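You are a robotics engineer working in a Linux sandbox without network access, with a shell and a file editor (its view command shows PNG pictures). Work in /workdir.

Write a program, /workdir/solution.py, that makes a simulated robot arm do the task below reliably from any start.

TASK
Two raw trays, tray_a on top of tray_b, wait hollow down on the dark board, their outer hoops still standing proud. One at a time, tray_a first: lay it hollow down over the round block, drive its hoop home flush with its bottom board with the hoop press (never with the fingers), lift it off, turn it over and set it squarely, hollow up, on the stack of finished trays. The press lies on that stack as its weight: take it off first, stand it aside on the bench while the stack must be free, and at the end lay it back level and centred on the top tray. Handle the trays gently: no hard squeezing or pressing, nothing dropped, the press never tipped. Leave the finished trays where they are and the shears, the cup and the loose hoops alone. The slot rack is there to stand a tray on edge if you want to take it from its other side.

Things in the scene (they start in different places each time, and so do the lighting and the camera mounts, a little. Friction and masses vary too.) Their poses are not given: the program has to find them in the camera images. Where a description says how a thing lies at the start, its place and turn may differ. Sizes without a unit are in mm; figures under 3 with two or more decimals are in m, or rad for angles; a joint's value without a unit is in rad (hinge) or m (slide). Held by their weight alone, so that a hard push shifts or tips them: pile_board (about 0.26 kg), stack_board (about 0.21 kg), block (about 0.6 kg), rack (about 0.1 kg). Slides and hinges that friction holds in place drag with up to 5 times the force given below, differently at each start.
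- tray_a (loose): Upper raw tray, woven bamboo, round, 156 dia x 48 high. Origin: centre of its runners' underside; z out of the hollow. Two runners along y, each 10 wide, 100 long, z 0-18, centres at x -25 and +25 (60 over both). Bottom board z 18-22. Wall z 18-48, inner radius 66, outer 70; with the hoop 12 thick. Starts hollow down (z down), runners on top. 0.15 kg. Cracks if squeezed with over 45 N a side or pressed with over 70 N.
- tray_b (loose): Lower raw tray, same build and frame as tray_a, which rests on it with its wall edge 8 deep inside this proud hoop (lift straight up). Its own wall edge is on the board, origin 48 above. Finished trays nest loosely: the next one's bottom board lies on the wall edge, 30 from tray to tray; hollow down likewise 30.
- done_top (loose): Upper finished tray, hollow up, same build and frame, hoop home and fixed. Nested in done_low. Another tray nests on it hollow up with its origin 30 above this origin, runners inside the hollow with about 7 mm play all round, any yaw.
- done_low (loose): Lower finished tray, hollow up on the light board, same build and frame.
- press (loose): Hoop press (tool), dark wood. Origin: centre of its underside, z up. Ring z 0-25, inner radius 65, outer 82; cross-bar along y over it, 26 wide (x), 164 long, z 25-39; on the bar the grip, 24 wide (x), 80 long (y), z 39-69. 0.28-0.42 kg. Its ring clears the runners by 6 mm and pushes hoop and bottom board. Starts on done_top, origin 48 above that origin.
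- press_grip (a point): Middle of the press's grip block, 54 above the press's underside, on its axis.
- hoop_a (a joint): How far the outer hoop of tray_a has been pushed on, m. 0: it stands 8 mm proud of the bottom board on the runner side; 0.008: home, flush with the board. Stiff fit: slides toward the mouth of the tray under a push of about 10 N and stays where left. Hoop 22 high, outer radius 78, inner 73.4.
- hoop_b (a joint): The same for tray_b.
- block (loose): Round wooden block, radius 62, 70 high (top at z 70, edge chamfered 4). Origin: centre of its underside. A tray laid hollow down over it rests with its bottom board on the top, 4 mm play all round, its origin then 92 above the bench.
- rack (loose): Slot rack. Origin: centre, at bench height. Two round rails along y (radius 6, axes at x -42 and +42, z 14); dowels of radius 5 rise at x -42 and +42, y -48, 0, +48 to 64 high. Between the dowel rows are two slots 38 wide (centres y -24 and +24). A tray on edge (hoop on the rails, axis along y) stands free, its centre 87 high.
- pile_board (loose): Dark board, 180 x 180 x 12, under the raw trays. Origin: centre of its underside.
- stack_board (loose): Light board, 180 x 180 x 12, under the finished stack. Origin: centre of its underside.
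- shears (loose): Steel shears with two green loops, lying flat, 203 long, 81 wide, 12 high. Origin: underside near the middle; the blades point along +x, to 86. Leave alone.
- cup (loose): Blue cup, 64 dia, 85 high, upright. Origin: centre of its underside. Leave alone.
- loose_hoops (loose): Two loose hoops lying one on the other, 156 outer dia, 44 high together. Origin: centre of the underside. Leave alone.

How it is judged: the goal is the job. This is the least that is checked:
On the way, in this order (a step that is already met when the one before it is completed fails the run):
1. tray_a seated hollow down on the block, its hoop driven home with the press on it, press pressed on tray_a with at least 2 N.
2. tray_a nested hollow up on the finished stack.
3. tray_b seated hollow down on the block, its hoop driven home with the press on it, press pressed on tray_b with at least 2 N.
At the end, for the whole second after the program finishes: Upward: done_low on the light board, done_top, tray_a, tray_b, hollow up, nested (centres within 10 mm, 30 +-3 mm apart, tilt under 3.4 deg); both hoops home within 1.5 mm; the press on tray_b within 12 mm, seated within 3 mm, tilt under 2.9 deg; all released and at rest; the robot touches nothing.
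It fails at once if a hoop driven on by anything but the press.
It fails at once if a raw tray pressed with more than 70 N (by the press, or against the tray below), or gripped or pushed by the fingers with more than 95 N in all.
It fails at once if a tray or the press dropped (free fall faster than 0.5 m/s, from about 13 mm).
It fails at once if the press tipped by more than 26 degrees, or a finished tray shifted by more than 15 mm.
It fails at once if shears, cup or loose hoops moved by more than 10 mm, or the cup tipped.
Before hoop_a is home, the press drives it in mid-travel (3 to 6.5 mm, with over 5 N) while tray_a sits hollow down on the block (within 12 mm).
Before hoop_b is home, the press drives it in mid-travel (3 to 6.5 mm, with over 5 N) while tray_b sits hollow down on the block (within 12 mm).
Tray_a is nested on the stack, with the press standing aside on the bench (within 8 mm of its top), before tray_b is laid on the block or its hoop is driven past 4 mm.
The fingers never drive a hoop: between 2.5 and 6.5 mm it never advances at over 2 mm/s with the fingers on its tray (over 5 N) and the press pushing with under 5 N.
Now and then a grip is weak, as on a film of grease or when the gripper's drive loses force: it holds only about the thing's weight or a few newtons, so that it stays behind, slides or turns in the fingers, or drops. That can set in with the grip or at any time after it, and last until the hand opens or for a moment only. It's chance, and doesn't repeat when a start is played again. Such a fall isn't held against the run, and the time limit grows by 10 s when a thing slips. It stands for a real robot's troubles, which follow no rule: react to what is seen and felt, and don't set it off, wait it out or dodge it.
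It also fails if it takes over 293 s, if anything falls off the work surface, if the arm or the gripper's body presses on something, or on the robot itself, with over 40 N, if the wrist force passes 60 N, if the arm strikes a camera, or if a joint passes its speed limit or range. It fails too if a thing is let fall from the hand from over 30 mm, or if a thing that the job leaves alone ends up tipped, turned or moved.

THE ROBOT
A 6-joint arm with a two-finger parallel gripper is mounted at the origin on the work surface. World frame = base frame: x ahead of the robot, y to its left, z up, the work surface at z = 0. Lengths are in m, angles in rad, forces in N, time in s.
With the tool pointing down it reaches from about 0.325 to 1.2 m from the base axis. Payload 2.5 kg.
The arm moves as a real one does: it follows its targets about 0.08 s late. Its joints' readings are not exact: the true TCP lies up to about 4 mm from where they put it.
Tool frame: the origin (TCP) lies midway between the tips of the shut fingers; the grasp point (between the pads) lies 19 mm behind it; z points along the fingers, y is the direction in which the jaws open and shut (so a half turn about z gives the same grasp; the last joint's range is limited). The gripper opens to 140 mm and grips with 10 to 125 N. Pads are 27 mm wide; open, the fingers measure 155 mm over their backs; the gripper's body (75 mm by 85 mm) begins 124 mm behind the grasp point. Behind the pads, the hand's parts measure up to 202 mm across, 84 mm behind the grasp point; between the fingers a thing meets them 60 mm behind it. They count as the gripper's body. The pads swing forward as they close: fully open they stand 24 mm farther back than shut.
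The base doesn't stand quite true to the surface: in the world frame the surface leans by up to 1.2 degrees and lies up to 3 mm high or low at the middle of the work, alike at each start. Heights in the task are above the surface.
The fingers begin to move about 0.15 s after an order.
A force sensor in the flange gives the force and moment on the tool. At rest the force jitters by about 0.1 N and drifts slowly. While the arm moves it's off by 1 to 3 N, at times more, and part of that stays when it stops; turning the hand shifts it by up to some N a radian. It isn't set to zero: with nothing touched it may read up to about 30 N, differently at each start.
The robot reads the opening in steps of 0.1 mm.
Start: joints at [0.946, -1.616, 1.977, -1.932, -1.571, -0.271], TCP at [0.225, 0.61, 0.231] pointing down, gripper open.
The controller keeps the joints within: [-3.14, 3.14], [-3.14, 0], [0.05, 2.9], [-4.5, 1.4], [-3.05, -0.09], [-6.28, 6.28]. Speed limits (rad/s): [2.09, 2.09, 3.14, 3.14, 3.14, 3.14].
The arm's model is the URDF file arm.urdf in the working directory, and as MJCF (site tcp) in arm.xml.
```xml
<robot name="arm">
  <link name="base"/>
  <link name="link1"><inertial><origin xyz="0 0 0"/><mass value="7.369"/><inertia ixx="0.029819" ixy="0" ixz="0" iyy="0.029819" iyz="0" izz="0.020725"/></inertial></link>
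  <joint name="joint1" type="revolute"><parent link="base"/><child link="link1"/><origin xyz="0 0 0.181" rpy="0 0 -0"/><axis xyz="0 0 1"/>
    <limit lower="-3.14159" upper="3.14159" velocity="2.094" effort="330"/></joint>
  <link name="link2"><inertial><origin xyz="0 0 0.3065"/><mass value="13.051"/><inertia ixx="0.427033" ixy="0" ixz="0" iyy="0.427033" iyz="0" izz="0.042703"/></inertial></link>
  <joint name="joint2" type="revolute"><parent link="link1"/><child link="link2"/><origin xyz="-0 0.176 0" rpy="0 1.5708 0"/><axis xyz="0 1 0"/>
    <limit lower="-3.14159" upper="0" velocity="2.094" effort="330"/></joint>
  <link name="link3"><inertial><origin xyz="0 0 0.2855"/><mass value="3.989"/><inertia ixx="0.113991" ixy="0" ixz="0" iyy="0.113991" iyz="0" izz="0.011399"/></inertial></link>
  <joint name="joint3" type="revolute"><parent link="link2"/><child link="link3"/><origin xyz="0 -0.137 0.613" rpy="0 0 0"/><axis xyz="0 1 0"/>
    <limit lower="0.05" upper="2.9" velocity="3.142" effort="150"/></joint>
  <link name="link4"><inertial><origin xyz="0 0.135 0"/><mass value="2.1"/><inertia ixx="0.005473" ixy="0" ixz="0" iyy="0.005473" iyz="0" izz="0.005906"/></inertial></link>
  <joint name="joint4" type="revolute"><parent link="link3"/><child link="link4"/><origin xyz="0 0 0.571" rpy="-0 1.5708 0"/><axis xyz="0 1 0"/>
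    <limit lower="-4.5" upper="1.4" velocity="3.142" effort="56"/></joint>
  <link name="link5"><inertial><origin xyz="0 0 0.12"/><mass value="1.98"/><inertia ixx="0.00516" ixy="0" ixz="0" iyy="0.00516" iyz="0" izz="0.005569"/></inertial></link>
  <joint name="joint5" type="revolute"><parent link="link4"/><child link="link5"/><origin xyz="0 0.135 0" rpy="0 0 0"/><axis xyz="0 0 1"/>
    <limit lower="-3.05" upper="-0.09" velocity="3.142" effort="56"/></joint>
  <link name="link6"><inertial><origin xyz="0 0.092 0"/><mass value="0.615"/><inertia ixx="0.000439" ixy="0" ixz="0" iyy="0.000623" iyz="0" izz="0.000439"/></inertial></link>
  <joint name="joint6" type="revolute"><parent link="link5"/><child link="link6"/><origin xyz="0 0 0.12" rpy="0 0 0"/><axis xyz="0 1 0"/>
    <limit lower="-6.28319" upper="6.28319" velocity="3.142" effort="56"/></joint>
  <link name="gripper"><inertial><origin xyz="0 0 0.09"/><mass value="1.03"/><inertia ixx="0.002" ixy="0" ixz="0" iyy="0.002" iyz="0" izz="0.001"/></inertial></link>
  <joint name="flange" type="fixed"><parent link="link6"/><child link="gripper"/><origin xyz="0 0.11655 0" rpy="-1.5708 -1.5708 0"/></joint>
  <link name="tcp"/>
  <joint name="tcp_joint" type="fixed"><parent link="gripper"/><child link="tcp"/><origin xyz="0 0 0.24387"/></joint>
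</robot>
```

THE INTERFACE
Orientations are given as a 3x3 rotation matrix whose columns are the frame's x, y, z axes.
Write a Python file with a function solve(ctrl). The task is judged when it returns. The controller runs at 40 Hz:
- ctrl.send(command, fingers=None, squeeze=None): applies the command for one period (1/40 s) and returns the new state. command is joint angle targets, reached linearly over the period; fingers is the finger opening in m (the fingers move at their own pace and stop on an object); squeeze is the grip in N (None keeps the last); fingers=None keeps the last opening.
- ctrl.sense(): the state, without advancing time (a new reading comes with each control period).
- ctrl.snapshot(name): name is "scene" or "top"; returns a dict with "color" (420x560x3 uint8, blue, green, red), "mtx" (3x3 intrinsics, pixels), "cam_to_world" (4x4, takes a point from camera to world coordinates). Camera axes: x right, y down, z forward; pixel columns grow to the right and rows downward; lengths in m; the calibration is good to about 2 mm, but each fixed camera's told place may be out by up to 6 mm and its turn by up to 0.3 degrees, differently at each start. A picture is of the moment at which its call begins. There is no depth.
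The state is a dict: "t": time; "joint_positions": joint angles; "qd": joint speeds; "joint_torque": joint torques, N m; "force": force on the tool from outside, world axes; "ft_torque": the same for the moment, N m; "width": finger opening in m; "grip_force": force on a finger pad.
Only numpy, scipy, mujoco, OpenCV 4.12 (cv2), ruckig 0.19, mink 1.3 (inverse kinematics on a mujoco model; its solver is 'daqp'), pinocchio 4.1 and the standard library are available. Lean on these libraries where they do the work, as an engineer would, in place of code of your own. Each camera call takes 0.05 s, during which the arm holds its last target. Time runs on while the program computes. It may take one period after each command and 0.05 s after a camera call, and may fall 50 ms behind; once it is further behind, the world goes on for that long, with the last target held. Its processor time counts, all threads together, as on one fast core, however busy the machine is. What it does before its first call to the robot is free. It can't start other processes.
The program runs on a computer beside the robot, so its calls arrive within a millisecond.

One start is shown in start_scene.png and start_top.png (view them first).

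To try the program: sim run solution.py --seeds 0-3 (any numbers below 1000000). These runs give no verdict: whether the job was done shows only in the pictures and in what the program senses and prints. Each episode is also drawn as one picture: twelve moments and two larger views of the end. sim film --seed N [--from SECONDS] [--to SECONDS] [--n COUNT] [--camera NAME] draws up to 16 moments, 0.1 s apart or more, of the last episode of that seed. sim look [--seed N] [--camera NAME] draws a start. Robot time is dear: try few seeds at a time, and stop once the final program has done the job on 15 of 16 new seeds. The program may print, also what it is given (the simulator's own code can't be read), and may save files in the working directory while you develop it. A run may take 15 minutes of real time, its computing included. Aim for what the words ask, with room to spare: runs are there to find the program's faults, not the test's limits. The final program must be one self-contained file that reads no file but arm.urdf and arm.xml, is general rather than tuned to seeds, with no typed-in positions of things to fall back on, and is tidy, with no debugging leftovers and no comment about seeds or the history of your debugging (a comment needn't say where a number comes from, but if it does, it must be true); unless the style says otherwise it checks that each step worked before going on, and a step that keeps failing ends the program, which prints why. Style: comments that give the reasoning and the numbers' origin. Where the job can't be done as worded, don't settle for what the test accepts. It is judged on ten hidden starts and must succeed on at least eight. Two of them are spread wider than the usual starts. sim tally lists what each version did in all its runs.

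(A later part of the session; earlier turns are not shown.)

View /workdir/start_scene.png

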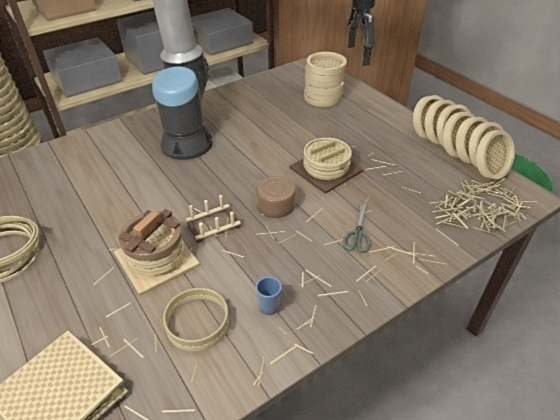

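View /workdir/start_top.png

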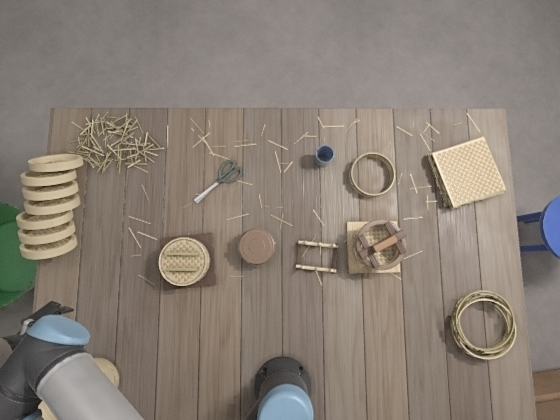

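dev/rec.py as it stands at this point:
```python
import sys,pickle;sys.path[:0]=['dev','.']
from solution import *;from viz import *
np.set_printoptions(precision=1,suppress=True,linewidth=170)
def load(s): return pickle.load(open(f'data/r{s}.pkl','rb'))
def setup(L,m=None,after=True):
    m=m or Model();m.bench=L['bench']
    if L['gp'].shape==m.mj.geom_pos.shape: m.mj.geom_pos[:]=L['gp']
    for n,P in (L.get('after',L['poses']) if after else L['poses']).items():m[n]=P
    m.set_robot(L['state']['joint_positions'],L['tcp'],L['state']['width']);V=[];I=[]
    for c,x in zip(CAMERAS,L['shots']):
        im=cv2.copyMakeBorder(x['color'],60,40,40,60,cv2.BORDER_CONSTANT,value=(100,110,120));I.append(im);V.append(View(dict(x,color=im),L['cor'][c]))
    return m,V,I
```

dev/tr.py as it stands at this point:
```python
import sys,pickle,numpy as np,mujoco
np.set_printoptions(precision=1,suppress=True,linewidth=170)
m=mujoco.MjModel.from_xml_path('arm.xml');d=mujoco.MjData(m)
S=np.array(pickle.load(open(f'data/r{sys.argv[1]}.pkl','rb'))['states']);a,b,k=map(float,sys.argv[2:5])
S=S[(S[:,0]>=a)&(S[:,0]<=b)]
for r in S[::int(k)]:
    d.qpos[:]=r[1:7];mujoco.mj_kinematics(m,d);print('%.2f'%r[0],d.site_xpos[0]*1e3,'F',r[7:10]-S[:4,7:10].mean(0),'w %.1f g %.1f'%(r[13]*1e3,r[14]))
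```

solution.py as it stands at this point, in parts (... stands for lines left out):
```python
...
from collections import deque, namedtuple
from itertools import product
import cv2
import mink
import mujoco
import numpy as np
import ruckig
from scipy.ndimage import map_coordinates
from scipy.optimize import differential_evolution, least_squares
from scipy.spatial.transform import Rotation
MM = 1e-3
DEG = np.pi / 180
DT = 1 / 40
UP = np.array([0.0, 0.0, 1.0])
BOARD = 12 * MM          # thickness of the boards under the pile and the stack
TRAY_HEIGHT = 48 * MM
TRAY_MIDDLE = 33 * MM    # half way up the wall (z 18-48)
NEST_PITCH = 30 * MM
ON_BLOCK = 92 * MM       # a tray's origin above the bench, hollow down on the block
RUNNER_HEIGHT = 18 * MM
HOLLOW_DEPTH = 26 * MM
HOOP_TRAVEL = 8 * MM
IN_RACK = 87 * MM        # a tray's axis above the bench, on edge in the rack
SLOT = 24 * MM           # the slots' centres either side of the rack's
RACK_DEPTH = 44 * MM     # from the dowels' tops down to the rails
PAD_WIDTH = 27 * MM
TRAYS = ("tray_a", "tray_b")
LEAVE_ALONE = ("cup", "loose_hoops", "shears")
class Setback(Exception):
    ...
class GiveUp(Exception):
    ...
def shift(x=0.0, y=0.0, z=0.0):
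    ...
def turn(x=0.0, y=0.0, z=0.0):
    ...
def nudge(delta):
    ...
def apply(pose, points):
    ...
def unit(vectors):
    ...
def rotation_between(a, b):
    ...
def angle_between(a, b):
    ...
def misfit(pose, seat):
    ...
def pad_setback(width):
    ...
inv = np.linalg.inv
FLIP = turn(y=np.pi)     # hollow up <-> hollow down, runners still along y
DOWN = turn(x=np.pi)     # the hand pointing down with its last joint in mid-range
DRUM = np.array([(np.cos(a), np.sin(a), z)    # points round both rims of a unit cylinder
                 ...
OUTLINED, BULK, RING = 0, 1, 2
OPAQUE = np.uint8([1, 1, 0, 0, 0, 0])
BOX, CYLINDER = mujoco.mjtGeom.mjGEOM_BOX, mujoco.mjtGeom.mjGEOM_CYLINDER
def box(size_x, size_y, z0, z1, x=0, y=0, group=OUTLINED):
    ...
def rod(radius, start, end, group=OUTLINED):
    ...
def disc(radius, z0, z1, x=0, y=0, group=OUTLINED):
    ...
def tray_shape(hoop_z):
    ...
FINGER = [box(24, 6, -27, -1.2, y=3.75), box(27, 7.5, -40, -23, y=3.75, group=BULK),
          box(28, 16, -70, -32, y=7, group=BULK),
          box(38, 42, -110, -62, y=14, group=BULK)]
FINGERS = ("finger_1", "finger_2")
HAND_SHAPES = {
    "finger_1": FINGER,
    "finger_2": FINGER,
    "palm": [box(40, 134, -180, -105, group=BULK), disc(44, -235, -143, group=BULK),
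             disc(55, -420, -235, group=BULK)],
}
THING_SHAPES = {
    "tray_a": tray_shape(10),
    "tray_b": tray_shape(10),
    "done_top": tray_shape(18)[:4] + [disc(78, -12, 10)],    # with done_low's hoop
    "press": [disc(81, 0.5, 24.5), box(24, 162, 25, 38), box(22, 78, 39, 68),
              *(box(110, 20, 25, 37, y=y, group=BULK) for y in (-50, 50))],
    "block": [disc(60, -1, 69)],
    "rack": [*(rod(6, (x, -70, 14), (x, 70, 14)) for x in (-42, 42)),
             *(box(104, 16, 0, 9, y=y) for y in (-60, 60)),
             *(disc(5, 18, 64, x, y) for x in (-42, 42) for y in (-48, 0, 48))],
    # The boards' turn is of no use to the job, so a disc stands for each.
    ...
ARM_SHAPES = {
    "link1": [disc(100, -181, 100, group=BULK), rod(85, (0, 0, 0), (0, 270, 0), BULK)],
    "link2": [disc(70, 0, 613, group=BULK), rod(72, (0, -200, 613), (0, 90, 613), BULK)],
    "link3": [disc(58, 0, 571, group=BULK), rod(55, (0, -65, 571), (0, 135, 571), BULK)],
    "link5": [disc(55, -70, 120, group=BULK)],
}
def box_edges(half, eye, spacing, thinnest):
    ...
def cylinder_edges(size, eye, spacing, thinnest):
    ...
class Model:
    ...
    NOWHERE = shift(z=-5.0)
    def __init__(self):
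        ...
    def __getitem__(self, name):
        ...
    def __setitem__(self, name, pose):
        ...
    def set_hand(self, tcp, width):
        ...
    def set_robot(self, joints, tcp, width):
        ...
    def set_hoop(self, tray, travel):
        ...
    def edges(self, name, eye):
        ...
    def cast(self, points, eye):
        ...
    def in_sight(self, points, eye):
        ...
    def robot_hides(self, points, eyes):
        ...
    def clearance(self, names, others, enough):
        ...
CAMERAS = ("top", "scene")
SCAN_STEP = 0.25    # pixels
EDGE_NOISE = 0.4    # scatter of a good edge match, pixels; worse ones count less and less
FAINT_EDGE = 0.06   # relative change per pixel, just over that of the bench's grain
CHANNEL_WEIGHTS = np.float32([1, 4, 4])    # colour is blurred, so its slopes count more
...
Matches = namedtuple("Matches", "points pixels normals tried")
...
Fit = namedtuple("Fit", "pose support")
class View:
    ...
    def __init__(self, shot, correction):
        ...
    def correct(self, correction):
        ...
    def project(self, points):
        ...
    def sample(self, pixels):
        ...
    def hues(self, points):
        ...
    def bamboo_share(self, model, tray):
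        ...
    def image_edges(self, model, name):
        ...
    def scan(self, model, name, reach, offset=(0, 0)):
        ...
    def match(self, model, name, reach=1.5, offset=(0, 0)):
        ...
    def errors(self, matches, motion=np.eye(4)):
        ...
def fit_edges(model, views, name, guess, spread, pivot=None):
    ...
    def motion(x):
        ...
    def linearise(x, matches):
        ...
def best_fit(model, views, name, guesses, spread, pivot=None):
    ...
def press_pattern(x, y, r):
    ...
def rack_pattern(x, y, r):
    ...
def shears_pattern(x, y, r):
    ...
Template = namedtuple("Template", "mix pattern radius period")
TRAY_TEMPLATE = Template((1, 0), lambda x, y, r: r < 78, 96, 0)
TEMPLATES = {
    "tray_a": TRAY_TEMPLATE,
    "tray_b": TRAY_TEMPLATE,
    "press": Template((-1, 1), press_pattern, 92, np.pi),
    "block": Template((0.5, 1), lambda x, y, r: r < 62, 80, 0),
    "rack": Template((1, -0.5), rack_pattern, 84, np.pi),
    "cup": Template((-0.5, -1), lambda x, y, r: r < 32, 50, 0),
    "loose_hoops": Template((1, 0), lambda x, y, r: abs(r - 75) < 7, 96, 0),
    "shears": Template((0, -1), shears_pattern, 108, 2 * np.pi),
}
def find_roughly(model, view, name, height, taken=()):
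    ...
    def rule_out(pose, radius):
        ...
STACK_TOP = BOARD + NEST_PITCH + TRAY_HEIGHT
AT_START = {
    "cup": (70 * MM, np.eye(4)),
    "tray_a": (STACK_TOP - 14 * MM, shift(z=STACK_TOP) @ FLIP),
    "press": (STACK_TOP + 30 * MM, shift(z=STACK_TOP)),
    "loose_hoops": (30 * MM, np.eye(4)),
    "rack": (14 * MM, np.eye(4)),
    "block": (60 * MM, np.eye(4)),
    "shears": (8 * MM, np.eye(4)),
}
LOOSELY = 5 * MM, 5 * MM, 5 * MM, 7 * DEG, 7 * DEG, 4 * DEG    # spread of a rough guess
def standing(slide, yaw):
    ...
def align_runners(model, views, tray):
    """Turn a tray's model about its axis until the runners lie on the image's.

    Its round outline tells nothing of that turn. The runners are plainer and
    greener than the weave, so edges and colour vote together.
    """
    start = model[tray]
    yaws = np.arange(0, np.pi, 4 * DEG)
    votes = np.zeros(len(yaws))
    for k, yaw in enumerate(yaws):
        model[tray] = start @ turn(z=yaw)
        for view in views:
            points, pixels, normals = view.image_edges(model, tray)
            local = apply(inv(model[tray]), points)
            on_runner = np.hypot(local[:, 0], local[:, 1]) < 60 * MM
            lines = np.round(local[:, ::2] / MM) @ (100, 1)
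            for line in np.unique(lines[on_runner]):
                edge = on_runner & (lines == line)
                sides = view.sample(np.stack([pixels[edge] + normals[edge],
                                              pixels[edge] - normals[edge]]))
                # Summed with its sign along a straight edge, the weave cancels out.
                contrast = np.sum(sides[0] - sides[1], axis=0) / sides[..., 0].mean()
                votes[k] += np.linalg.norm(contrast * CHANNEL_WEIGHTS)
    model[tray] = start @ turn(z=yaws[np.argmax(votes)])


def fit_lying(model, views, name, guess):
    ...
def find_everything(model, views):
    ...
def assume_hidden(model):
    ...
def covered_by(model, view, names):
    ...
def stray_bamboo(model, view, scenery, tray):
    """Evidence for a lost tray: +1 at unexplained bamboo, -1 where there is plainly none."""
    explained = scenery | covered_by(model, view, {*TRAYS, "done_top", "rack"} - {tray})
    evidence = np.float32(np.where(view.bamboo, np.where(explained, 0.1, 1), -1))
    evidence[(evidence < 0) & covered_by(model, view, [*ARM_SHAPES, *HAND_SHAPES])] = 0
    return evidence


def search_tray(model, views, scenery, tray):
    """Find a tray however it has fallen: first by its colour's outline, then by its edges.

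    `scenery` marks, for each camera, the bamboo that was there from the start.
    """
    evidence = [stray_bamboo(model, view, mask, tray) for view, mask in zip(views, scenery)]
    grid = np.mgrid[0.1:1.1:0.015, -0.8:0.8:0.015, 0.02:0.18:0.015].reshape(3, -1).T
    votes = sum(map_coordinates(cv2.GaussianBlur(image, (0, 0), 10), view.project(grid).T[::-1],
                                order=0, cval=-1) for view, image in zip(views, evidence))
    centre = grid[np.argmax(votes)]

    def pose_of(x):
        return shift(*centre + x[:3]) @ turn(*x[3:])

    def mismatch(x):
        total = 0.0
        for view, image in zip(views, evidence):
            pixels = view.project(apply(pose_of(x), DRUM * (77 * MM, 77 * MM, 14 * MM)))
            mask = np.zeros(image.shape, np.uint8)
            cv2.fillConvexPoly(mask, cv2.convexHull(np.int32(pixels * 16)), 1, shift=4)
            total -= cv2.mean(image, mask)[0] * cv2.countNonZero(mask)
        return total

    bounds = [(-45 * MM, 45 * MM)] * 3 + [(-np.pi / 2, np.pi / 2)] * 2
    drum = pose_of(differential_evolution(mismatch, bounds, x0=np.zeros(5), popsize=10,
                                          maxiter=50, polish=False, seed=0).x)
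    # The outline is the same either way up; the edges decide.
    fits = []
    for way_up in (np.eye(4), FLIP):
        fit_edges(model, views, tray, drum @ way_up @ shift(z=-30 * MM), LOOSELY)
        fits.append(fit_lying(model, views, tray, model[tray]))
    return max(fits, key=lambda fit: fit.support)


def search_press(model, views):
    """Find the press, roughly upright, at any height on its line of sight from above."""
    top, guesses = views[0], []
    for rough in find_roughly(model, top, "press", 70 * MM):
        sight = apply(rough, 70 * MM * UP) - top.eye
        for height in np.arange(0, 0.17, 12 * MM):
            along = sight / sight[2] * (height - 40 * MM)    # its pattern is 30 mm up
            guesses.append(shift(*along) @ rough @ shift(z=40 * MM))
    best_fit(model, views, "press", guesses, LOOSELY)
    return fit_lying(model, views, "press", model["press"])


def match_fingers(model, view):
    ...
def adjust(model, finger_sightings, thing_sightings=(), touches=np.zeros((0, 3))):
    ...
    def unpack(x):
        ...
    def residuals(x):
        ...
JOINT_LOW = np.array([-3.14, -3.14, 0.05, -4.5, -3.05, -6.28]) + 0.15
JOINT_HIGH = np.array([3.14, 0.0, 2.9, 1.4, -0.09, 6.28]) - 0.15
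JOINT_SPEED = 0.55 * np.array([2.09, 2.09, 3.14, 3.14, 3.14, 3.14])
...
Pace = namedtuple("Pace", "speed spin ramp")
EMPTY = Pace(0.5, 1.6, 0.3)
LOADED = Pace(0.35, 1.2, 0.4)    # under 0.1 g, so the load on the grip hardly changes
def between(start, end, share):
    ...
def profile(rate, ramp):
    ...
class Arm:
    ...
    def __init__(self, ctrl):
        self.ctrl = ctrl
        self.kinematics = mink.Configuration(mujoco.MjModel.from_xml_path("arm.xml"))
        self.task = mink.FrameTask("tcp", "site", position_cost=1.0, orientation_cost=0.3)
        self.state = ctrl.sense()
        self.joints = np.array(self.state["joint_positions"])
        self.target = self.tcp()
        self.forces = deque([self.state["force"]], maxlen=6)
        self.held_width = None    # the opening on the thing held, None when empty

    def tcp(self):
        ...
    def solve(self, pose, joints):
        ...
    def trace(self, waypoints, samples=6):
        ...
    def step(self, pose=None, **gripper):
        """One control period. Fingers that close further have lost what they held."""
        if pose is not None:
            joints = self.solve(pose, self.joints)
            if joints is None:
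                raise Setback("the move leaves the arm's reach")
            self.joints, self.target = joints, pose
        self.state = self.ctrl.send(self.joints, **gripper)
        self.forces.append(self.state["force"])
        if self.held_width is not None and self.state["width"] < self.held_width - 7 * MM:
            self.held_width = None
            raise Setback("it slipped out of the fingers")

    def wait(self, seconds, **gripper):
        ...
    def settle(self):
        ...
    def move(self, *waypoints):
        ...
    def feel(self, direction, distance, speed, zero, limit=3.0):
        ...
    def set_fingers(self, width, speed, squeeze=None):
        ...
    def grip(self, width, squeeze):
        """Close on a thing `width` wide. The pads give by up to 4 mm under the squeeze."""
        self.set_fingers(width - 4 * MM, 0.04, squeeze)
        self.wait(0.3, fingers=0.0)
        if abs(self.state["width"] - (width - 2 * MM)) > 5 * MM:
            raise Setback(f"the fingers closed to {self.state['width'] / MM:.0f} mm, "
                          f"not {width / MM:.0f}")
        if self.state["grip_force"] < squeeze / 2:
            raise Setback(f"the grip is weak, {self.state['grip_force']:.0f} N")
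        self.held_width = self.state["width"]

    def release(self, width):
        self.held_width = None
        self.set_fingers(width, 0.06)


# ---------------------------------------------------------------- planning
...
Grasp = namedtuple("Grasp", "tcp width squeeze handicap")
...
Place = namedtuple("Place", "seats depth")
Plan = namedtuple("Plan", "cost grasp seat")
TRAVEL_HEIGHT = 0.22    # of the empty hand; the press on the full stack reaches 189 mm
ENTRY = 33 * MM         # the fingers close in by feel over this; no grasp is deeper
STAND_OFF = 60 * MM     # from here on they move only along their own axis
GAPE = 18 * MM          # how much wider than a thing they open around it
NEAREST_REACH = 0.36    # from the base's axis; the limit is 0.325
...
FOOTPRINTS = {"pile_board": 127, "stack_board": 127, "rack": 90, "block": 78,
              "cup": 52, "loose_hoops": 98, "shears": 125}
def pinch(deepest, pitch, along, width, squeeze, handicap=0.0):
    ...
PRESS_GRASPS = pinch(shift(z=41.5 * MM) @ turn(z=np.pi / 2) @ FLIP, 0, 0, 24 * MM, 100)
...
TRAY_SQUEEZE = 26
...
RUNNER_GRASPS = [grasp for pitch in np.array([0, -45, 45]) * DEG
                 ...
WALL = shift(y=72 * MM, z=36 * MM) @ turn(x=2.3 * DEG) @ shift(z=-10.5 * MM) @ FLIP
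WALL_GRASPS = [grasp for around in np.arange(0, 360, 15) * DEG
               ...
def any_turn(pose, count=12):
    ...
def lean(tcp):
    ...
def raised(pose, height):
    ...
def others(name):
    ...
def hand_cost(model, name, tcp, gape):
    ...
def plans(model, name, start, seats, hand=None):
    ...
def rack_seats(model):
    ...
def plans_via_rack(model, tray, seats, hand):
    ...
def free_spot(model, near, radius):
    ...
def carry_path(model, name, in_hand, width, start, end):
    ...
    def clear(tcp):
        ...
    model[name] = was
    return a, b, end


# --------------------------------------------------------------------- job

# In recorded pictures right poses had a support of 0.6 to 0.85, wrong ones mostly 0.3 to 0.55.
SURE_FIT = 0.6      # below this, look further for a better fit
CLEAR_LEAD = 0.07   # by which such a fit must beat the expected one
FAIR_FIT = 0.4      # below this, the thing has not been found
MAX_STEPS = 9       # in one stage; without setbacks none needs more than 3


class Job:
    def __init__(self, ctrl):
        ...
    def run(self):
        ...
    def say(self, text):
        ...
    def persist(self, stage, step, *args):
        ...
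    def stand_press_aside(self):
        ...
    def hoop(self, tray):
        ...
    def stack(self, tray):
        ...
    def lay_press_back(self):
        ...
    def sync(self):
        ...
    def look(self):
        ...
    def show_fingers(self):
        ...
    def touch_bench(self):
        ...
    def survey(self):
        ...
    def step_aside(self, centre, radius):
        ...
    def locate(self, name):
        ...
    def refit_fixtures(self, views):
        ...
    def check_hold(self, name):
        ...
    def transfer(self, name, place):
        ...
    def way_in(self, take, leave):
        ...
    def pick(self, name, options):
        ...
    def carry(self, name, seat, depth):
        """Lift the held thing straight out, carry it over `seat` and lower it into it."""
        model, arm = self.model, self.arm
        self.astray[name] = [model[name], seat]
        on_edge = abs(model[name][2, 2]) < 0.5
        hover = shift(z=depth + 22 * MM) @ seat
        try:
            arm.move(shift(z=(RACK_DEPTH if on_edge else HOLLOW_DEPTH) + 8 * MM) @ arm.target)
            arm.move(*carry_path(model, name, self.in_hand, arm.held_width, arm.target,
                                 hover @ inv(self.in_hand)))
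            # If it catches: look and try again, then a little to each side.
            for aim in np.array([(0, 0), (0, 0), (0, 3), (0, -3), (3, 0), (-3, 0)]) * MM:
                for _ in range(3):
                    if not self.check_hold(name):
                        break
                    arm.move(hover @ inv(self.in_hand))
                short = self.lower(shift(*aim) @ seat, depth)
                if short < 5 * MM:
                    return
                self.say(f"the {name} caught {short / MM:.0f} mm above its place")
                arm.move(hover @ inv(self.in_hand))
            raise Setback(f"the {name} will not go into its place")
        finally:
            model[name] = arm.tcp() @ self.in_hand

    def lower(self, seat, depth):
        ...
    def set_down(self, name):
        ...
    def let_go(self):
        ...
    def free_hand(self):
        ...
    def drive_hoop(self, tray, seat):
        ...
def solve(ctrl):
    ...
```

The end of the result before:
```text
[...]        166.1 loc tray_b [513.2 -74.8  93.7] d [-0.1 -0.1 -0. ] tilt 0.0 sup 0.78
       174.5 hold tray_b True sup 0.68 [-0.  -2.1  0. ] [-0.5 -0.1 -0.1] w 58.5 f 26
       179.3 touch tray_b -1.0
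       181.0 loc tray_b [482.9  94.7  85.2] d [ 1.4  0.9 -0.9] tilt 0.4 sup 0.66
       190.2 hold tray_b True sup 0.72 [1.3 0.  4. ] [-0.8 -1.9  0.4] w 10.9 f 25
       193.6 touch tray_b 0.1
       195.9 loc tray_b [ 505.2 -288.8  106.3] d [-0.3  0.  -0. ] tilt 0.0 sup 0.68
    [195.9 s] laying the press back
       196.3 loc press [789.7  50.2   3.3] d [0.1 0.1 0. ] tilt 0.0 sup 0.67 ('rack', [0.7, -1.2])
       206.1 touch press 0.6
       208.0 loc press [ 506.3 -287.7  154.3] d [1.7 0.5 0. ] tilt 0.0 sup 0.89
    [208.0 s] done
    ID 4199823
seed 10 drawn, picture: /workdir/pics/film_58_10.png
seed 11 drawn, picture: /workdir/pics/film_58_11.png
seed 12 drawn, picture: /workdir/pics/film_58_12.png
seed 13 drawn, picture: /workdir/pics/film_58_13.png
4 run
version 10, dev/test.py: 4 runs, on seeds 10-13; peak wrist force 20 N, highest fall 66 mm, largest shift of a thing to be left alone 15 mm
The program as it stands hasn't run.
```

```bash
cd /workdir; cat > dev/t9.py <<'E'
from rec import *
t=[]
for a in sys.argv[1:]:
    s,tt=a.split(':');L=min((l for l in load(s)['looks'] if 'name' in l),key=lambda l:abs(l['t']-float(tt)))
    m,V,I=setup(L);n=L['name'];print(a,L['t'],n,[round(fit_edges(m,[v,v],n,m[n],standing(0,0)).support,2) for v in V],[v.bamboo_share(m,n) for v in V])
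    t+=[overlay(m,v,i,[n,'rack'],apply(m[n],.03*UP),55,4) for v,i in zip(V,I)]
sheet(t,4)
E
python3 dev/t9.py 11:48.3 11:57.5 12:115.5 12:186.6 13:112.6 13:96; python3 dev/tr.py 12 182.8 185.6 4
```

View /workdir/pics/z.png

```text
11:48.3 48.3417 tray_a [np.float64(0.75), np.float64(0.75)] [np.float64(1.0), np.float64(1.0)]
11:57.5 57.55 tray_a [np.float64(0.67), np.float64(0.65)] [np.float64(1.0), np.float64(1.0)]
12:115.5 115.475 tray_a [np.float64(0.57), np.float64(0.84)] [np.float64(1.0), np.float64(1.0)]
12:186.6 186.6083 tray_b [np.float64(0.71), np.float64(0.73)] [np.float64(1.0), np.float64(1.0)]
13:112.6 112.6083 tray_a [np.float64(0.56), np.float64(0.73)] [np.float64(1.0), np.float64(1.0)]
13:96 95.9667 tray_a [np.float64(0.76), np.float64(0.81)] [np.float64(1.0), np.float64(1.0)]
182.81 [443.3  79.9  82.6] F [-0.   0.1  0. ] w 10.5 g 24.0
182.91 [443.3  79.9  82.6] F [-0.2 -0.2  0.1] w 10.5 g 24.0
183.01 [443.2  79.9  82.9] F [ 0.4 -0.3 -1.4] w 10.5 g 24.2
183.11 [443.1  79.8  86.8] F [ 0.8 -0.  -1.6] w 10.5 g 24.2
183.21 [443.   79.8  97.9] F [ 1.3 -0.7 -2.8] w 10.5 g 24.2
183.31 [443.2  79.9 113.4] F [ 0.1 -0.4 -1.4] w 10.5 g 24.2
183.41 [443.5  80.  126.9] F [ 0.1 -0.4  0.1] w 10.5 g 24.2
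183.51 [443.5  80.  133.5] F [ 0.3 -1.  -0. ] w 10.5 g 24.1
183.61 [443.4  80.  134.7] F [-0.  -0.4  0.2] w 14.6 g 0.0
183.71 [443.   79.8 136. ] F [ 0.  -0.2 -2.6] w 22.5 g 0.7
183.81 [443.1  79.8 142.1] F [ 0.2 -0.2 -1.7] w 22.5 g 3.4
183.91 [443.2  79.9 150. ] F [-0.8  0.4 -3.4] w 18.9 g 15.2
184.01 [443.2  79.2 154.1] F [-0.3  1.5 -2.2] w 11.5 g 25.9
184.11 [442.2  75.  154.7] F [ 0.2  1.3 -1.7] w 11.5 g 25.3
184.21 [440.2  65.8 155.1] F [ 0.3  2.1 -1.8] w 11.5 g 25.3
184.31 [436.9  51.5 155.8] F [-0.3  0.2 -2.2] w 11.5 g 25.3
184.41 [432.7  32.8 156.8] F [ 0.6  0.9 -1.8] w 11.5 g 25.2
184.51 [427.9  12.2 157.9] F [ 0.5  0.6 -1.5] w 11.5 g 25.2
184.61 [423.2  -8.5 159. ] F [ 0.7  0.3 -0.6] w 11.5 g 25.2
184.71 [418.5 -29.2 160. ] F [ 1.1 -0.4 -0.3] w 11.5 g 25.2
184.81 [413.8 -49.8 161.1] F [-0.7  0.2 -0.1] w 11.5 g 25.2
184.91 [409.2 -70.5 162.1] F [-0.5 -1.1 -0.9] w 11.5 g 25.2
185.01 [404.6 -91.1 163.2] F [-0.3  1.  -1.4] w 11.5 g 25.2
185.11 [ 399.9 -111.8  164.2] F [ 0.3 -0.5 -2. ] w 11.5 g 25.2
185.21 [ 395.3 -132.4  165.2] F [-0.4 -0.3 -2.1] w 11.5 g 25.2
185.31 [ 390.7 -153.1  166.4] F [-0.6  0.4 -1.2] w 11.5 g 25.1
185.41 [ 386.1 -173.8  167.4] F [-0.1 -1.8 -0.8] w 11.5 g 25.1
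185.51 [ 381.4 -194.5  168.5] F [-0.1 -1.5 -0.6] w 11.5 g 25.1
```

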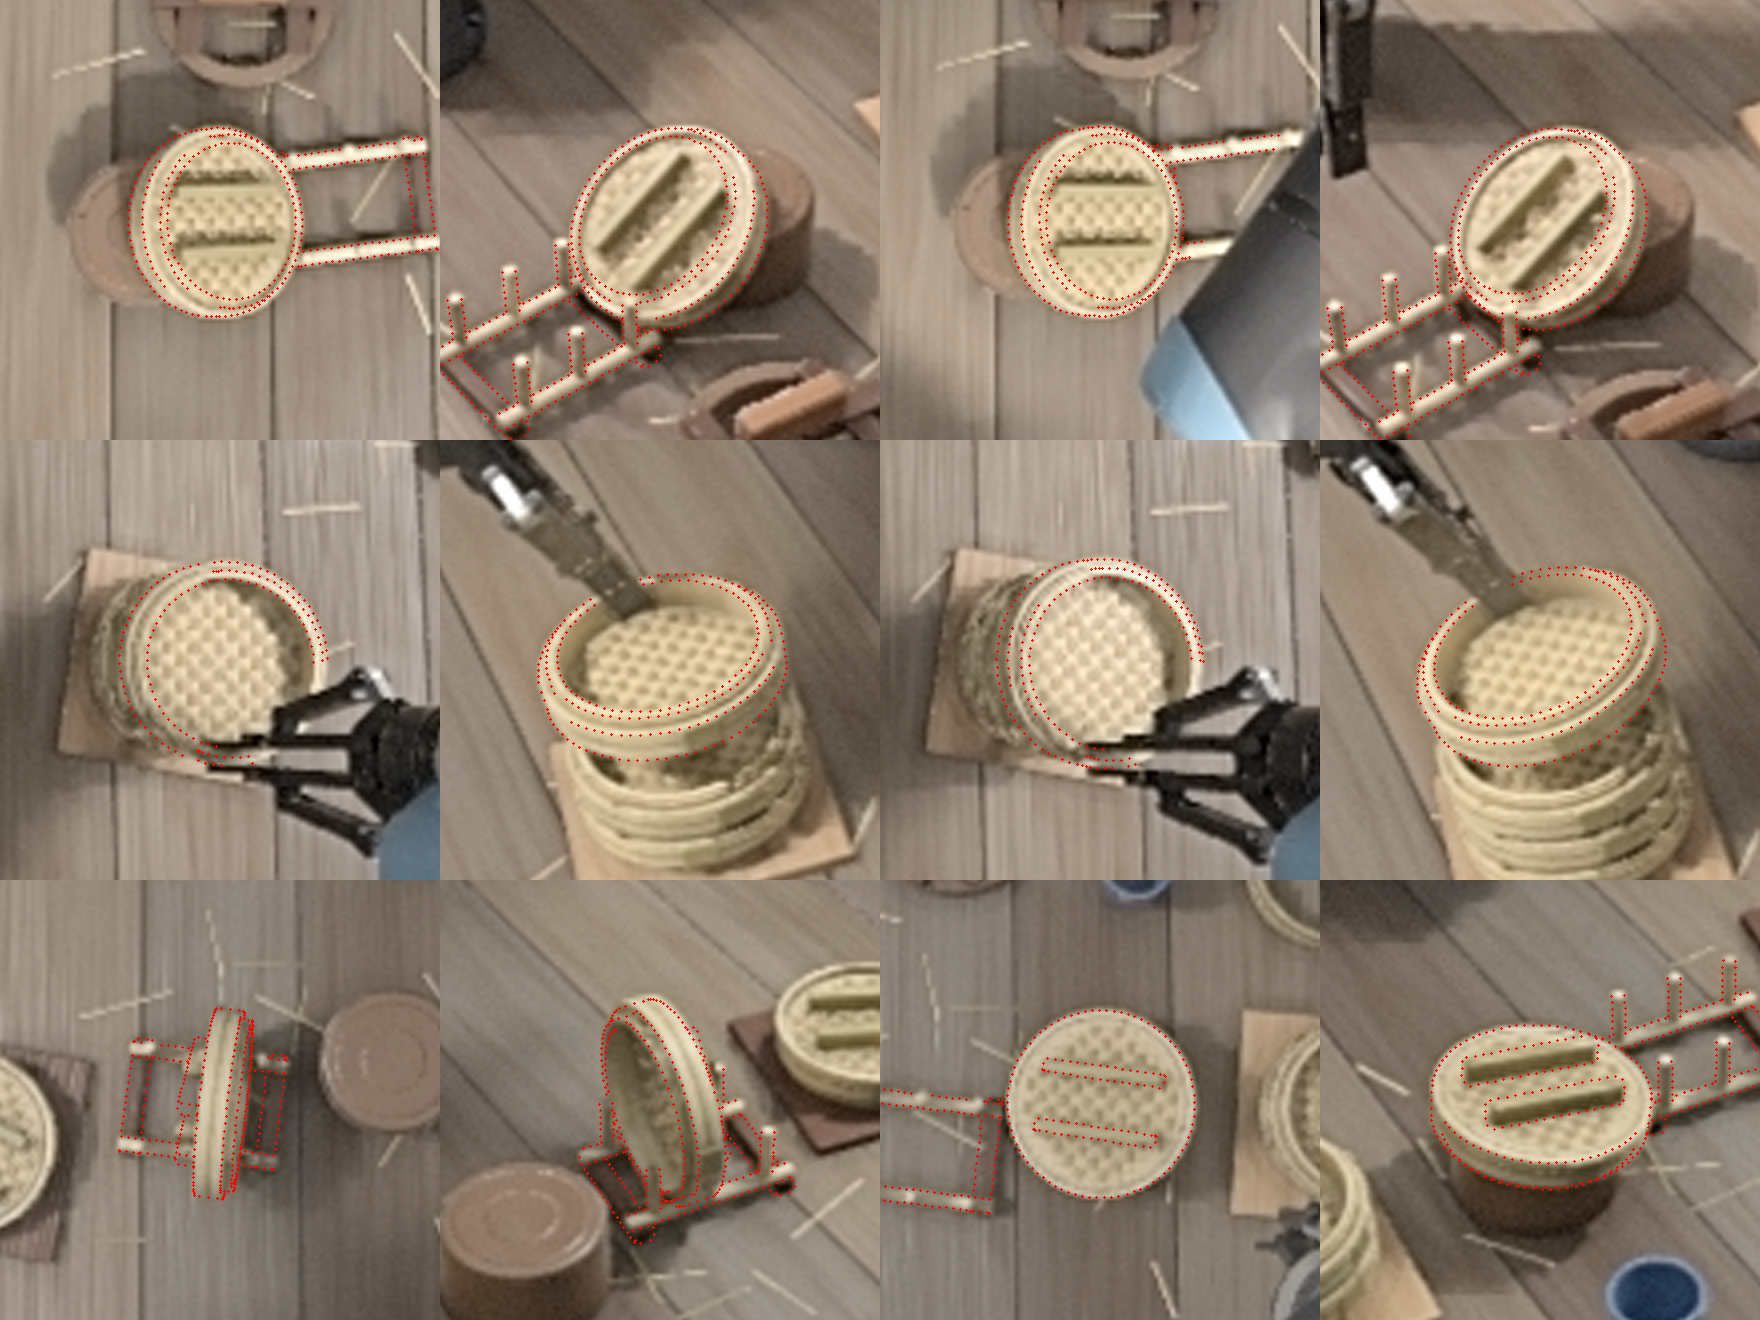

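```bash
cd /workdir; python3 - <<'E'
def cut(a,b,new):
    global s
    i=s.index(a);j=s.index(b,i);s=s[:i]+new+s[j:]
def rep(a,b):
    global s
    assert a in s,a
    s=s.replace(a,b)
p='src/b_vision.py';s=open(p).read()
rep('''so edges and colour vote together.
''','''so edges and colour vote together. Returns how far the
    best turn stands out, as a multiple of the median vote.
''')
rep('''yaws[np.argmax(votes)])
''','''yaws[np.argmax(votes)])
    return votes.max() / (np.median(votes) + 1)
''')
cut("    # The outline is the same either way up","def search_press",'''    # The outline is the same either way up, and the rims are much alike too. So try it
    # with the runners towards the cameras, and believe that if they then stand out.
    if sum(unit(view.eye - centre) for view in views) @ drum[:3, 2] > 0:
        drum = drum @ FLIP
    fits = []
    for way_up in (FLIP, np.eye(4)):
        guesses = [drum @ way_up @ shift(z=-middle * MM) for middle in (24, 29, 34)]
        best_fit(model, views, tray, guesses, LOOSELY)
        fits.append(fit_lying(model, views, tray, model[tray]))
    hollow_shown, runners_shown = fits
    standing_out = align_runners(model, views, tray)
    DBG[:] = fits, standing_out
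    return max(fits, key=lambda fit: fit.support)
DBG=[]


''')
open(p,'w').write(s)
E
cat src/*.py > solution.py; cat > dev/t10.py <<'E'
from rec import *
import solution
from multiprocessing import Pool
cv2.setNumThreads(1)
def f(s):
    R=load(s);out=[];first=[l for l in R['looks'] if 'name' in l][0]
    m,V,I=setup(dict(R['looks'][0],poses=first['poses'],cor=first['cor'],bench=first['bench']));sc=[v.bamboo&~covered_by(m,v,TRAYS) for v in V];last=None
    for L in R['looks']:
        n=L.get('name')
        if n not in TRAYS or L['state']['grip_force']>1 or L['after'][n][2,3]>.115:continue
        if last is not None and np.abs(last-L['after'][n]).max()<.02 and s!=11:continue
        m=Model()
        if L['gp'].shape!=m.mj.geom_pos.shape and L['after'][n][2,2]>-.5:m.set_hoop(n,.008)
        m,V,I=setup(L,m);P=last=m[n];r=search_tray(m,V,sc,n)
        ax=P[:3,2]*(-1 if s==11 and L['t']>45 else 1)
        e=np.linalg.norm(apply(r.pose,.03*UP)-apply(P,.03*UP))*1e3
        o=f"{P[2,2]:+.1f} s{s} t{L['t']:.0f} {'ok ' if r.pose[:3,2]@ax>.98 and e<(5 if s!=11 else 20) else 'BAD'} e{e:.0f} sup {r.support:.2f}"
        if hasattr(solution,'DBG'):
            (a,b),so=DBG;o=('R ' if b.pose[:3,2]@ax>0 else 'H ')+o+f" H{a.support:.2f} R{b.support:.2f} so {so:.1f}"
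        out.append(o)
    return out
with Pool(4) as p:print('\n'.join(sorted(sum(p.map(f,[1,2,5,6,8,9,10,11,12,13]),[]))))
E
OMP_NUM_THREADS=1 python3 dev/t10.py
```

```text
H +0.0 s1 t89 BAD e308 sup 0.15 H0.15 R0.00 so 1.2
H +0.0 s10 t163 BAD e779 sup 0.29 H0.29 R0.29 so 1.1
H +0.0 s10 t95 BAD e358 sup 0.00 H0.00 R0.00 so 0.5
H +0.0 s13 t181 BAD e593 sup 0.27 H0.25 R0.27 so 1.7
H +0.0 s5 t90 ok  e1 sup 0.75 H0.75 R0.63 so 1.6
H +0.0 s6 t163 BAD e11 sup 0.67 H0.67 R0.48 so 1.5
H +0.0 s8 t166 BAD e645 sup 0.33 H0.20 R0.33 so 1.6
H +0.0 s9 t121 BAD e327 sup 0.09 H0.00 R0.09 so 1.2
H +0.0 s9 t187 BAD e5 sup 0.69 H0.69 R0.55 so 1.6
H +0.1 s6 t96 ok  e1 sup 0.74 H0.74 R0.59 so 1.9
H +1.0 s1 t104 BAD e604 sup 0.07 H0.00 R0.07 so 1.2
H +1.0 s1 t171 BAD e599 sup 0.00 H0.00 R0.00 so 2.0
H +1.0 s10 t110 BAD e533 sup 0.24 H0.20 R0.24 so 2.9
H +1.0 s10 t178 BAD e546 sup 0.27 H0.22 R0.27 so 2.1
H +1.0 s12 t125 BAD e466 sup 0.00 H0.00 R0.00 so 0.9
H +1.0 s12 t195 BAD e472 sup 0.08 H0.08 R0.00 so 1.5
H +1.0 s13 t196 BAD e508 sup 0.26 H0.10 R0.26 so 1.2
H +1.0 s2 t149 BAD e289 sup 0.02 H0.02 R0.01 so 2.3
H +1.0 s2 t86 BAD e455 sup 0.30 H0.14 R0.30 so 1.6
H +1.0 s6 t110 ok  e4 sup 0.79 H0.79 R0.55 so 2.1
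H +1.0 s6 t178 BAD e392 sup 0.42 H0.21 R0.42 so 1.9
H +1.0 s8 t105 BAD e523 sup 0.29 H0.29 R0.16 so 1.8
H +1.0 s9 t135 BAD e559 sup 0.04 H0.00 R0.04 so 1.1
H +1.0 s9 t202 BAD e556 sup 0.04 H0.00 R0.04 so 1.2
H -0.0 s1 t156 BAD e314 sup 0.01 H0.00 R0.01 so 1.1
H -0.0 s2 t135 BAD e332 sup 0.01 H0.01 R0.00 so 1.5
H -0.0 s2 t72 BAD e331 sup 0.00 H0.00 R0.00 so 1.4
H -0.0 s8 t90 BAD e285 sup 0.00 H0.00 R0.00 so 0.8
H -1.0 s8 t39 BAD e1014 sup 0.20 H0.18 R0.20 so 1.2
R +0.0 s13 t113 BAD e378 sup 0.33 H0.33 R0.26 so 1.3
R +0.0 s5 t158 BAD e391 sup 0.00 H0.00 R0.00 so 0.0
R +0.8 s11 t102 ok  e15 sup 0.79 H0.67 R0.79 so 5.2
R +0.8 s11 t48 ok  e15 sup 0.75 H0.73 R0.75 so 5.7
R +0.8 s11 t58 ok  e17 sup 0.77 H0.67 R0.77 so 5.9
R +0.8 s11 t65 ok  e17 sup 0.80 H0.72 R0.80 so 6.0
R +0.8 s11 t72 ok  e18 sup 0.83 H0.69 R0.83 so 4.5
R +0.8 s11 t80 ok  e17 sup 0.72 H0.65 R0.72 so 5.7
R +0.8 s11 t87 ok  e14 sup 0.75 H0.68 R0.75 so 5.9
R +0.8 s11 t95 ok  e17 sup 0.74 H0.68 R0.74 so 3.8
R +1.0 s13 t128 BAD e516 sup 0.00 H0.00 R0.00 so 1.1
R +1.0 s5 t105 BAD e576 sup 0.01 H0.00 R0.01 so 1.3
R +1.0 s5 t173 BAD e567 sup 0.18 H0.00 R0.18 so 0.9
R +1.0 s8 t181 BAD e493 sup 0.22 H0.22 R0.21 so 0.9
R -0.0 s12 t106 ok  e0 sup 0.65 H0.57 R0.65 so 2.4
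R -0.0 s12 t177 ok  e0 sup 0.66 H0.55 R0.66 so 2.5
R -1.0 s1 t105 BAD e11 sup 0.56 H0.56 R0.55 so 2.8
R -1.0 s1 t118 ok  e0 sup 0.80 H0.59 R0.80 so 3.6
R -1.0 s1 t38 BAD e341 sup 0.12 H0.12 R0.12 so 1.4
R -1.0 s1 t51 ok  e0 sup 0.81 H0.62 R0.81 so 3.7
R -1.0 s10 t111 ok  e2 sup 0.77 H0.70 R0.77 so 4.3
R -1.0 s10 t125 ok  e1 sup 0.81 H0.66 R0.81 so 3.6
R -1.0 s10 t148 ok  e0 sup 0.83 H0.49 R0.83 so 3.0
R -1.0 s10 t38 BAD e760 sup 0.29 H0.25 R0.29 so 1.3
R -1.0 s10 t46 ok  e1 sup 0.71 H0.53 R0.71 so 2.2
R -1.0 s11 t38 BAD e625 sup 0.21 H0.21 R0.21 so 1.3
R -1.0 s12 t125 ok  e2 sup 0.75 H0.50 R0.75 so 3.5
R -1.0 s12 t139 ok  e2 sup 0.71 H0.68 R0.71 so 4.1
R -1.0 s12 t38 BAD e537 sup 0.00 H0.00 R0.00 so 0.0
R -1.0 s12 t59 ok  e2 sup 0.72 H0.65 R0.72 so 4.0
R -1.0 s12 t68 ok  e2 sup 0.73 H0.64 R0.73 so 4.1
R -1.0 s13 t128 ok  e1 sup 0.75 H0.62 R0.75 so 3.6
R -1.0 s13 t142 ok  e1 sup 0.81 H0.68 R0.81 so 4.1
R -1.0 s13 t166 ok  e1 sup 0.79 H0.41 R0.79 so 3.6
R -1.0 s13 t40 BAD e269 sup 0.27 H0.27 R0.23 so 3.7
R -1.0 s13 t49 ok  e0 sup 0.74 H0.66 R0.74 so 3.4
R -1.0 s13 t59 ok  e0 sup 0.71 H0.68 R0.71 so 3.9
R -1.0 s13 t96 ok  e1 sup 0.83 H0.47 R0.83 so 3.8
R -1.0 s2 t100 ok  e0 sup 0.84 H0.66 R0.84 so 3.9
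R -1.0 s2 t23 BAD e640 sup 0.06 H0.05 R0.06 so 2.8
R -1.0 s2 t37 ok  e1 sup 0.80 H0.67 R0.80 so 3.8
R -1.0 s2 t87 ok  e3 sup 0.75 H0.60 R0.75 so 3.6
R -1.0 s5 t105 ok  e1 sup 0.83 H0.68 R0.83 so 4.6
R -1.0 s5 t119 ok  e0 sup 0.83 H0.65 R0.83 so 4.1
R -1.0 s5 t143 BAD e9 sup 0.78 H0.46 R0.78 so 3.6
R -1.0 s5 t38 BAD e352 sup 0.02 H0.00 R0.02 so 1.3
R -1.0 s5 t52 ok  e0 sup 0.77 H0.70 R0.77 so 3.9
R -1.0 s5 t75 BAD e9 sup 0.71 H0.46 R0.71 so 3.4
R -1.0 s6 t111 ok  e0 sup 0.81 H0.68 R0.81 so 5.3
R -1.0 s6 t125 ok  e0 sup 0.84 H0.67 R0.84 so 4.0
R -1.0 s6 t38 BAD e816 sup 0.27 H0.27 R0.14 so 1.6
R -1.0 s6 t52 ok  e0 sup 0.80 H0.68 R0.80 so 4.1
R -1.0 s8 t105 ok  e2 sup 0.67 H0.67 R0.67 so 3.8
R -1.0 s8 t116 ok  e0 sup 0.71 H0.70 R0.71 so 3.3
R -1.0 s8 t49 ok  e0 sup 0.77 H0.75 R0.77 so 3.3
R -1.0 s9 t136 ok  e0 sup 0.74 H0.70 R0.74 so 4.5
R -1.0 s9 t149 ok  e0 sup 0.77 H0.61 R0.77 so 4.1
R -1.0 s9 t40 BAD e307 sup 0.22 H0.22 R0.19 so 1.1
R -1.0 s9 t59 ok  e1 sup 0.74 H0.61 R0.74 so 3.6
R -1.0 s9 t82 ok  e1 sup 0.80 H0.46 R0.80 so 3.7
R -1.0 s9 t92 ok  e0 sup 0.80 H0.49 R0.80 so 3.8
```

```bash
cd /workdir; python3 - <<'E'
def cut(a,b,new):
    global s
    i=s.index(a);j=s.index(b,i);s=s[:i]+new+s[j:]
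def rep(a,b):
    global s
    assert a in s,a
    s=s.replace(a,b)
p='src/b_vision.py';s=open(p).read()
cut("    votes = sum(map_coord","    centre = grid",'''    # Start where both cameras see such bamboo, favouring where the tray was last known.
    votes = np.exp(-np.linalg.norm(grid[:, :2] - model[tray][:2, 3], axis=1) / 0.15)
    for view, image in zip(views, evidence):
        nearby = cv2.GaussianBlur(image.clip(0), (0, 0), 10)
        votes *= map_coordinates(nearby, view.project(grid).T[::-1], order=0)
''')
rep("np.where(explained, 0.1, 1)","np.where(explained, 0.2, 1)")
cut("    standing_out = align_runners","def search_press",'''    # In recorded pictures runners mostly stood out 3 to 6 times, a bare floor about 2.
    bonus = 0.1 * np.clip(align_runners(model, views, tray) - 2.5, -1, 1)
    return runners_shown if runners_shown.support + bonus > hollow_shown.support else hollow_shown


''')
open(p,'w').write(s)
p='src/d_job.py';s=open(p).read()
rep("SURE_FIT = 0.6      #","SURE_FIT = 0.57     #")
rep('''+ 8 * MM) @ arm.target)
''','''+ 8 * MM) @ arm.target)
            self.check_hold(name)
            arm.check_grip()    # better put back here than lost on the way
''')
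open(p,'w').write(s)
p='src/c_arm.py';s=open(p).read()
rep("self.held_width - 7 * MM","self.held_width - 5 * MM")
cut('''        if self.state["grip_force"] <''',"    def release",'''        self.squeeze = squeeze
        self.check_grip()
        self.held_width = self.state["width"]

    def check_grip(self):
        if self.state["grip_force"] < self.squeeze / 2:
            raise Setback(f"the grip is weak, {self.state['grip_force']:.0f} N")

''')
rep("None when empty\n","None when empty\n        self.squeeze = 0.0\n")
open(p,'w').write(s)
E
cat src/*.py > solution.py; sed -i "s/P=last=m\[n\];r=/P=last=m[n];m[n]=shift(.04,.05,.05)@P;r=/" dev/t10.py; OMP_NUM_THREADS=1 python3 dev/t10.py > /tmp/t10; grep -c ok /tmp/t10; grep BAD /tmp/t10
```

```text
72
+0.0 s1 t89 BAD e12 sup 0.39
+0.0 s6 t163 BAD e11 sup 0.66
+0.0 s9 t187 BAD e5 sup 0.72
+1.0 s1 t104 BAD e38 sup 0.11
+1.0 s12 t125 BAD e41 sup 0.27
+1.0 s13 t128 BAD e28 sup 0.23
+1.0 s5 t105 BAD e9 sup 0.58
+1.0 s9 t135 BAD e8 sup 0.57
-0.0 s2 t135 BAD e8 sup 0.59
-0.0 s2 t72 BAD e17 sup 0.41
-1.0 s10 t38 BAD e66 sup 0.13
-1.0 s11 t38 BAD e41 sup 0.25
-1.0 s2 t23 BAD e37 sup 0.40
-1.0 s5 t143 BAD e8 sup 0.77
-1.0 s5 t75 BAD e9 sup 0.75
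-1.0 s6 t38 BAD e44 sup 0.22
-1.0 s8 t39 BAD e19 sup 0.59
-1.0 s9 t40 BAD e5 sup 0.62
```

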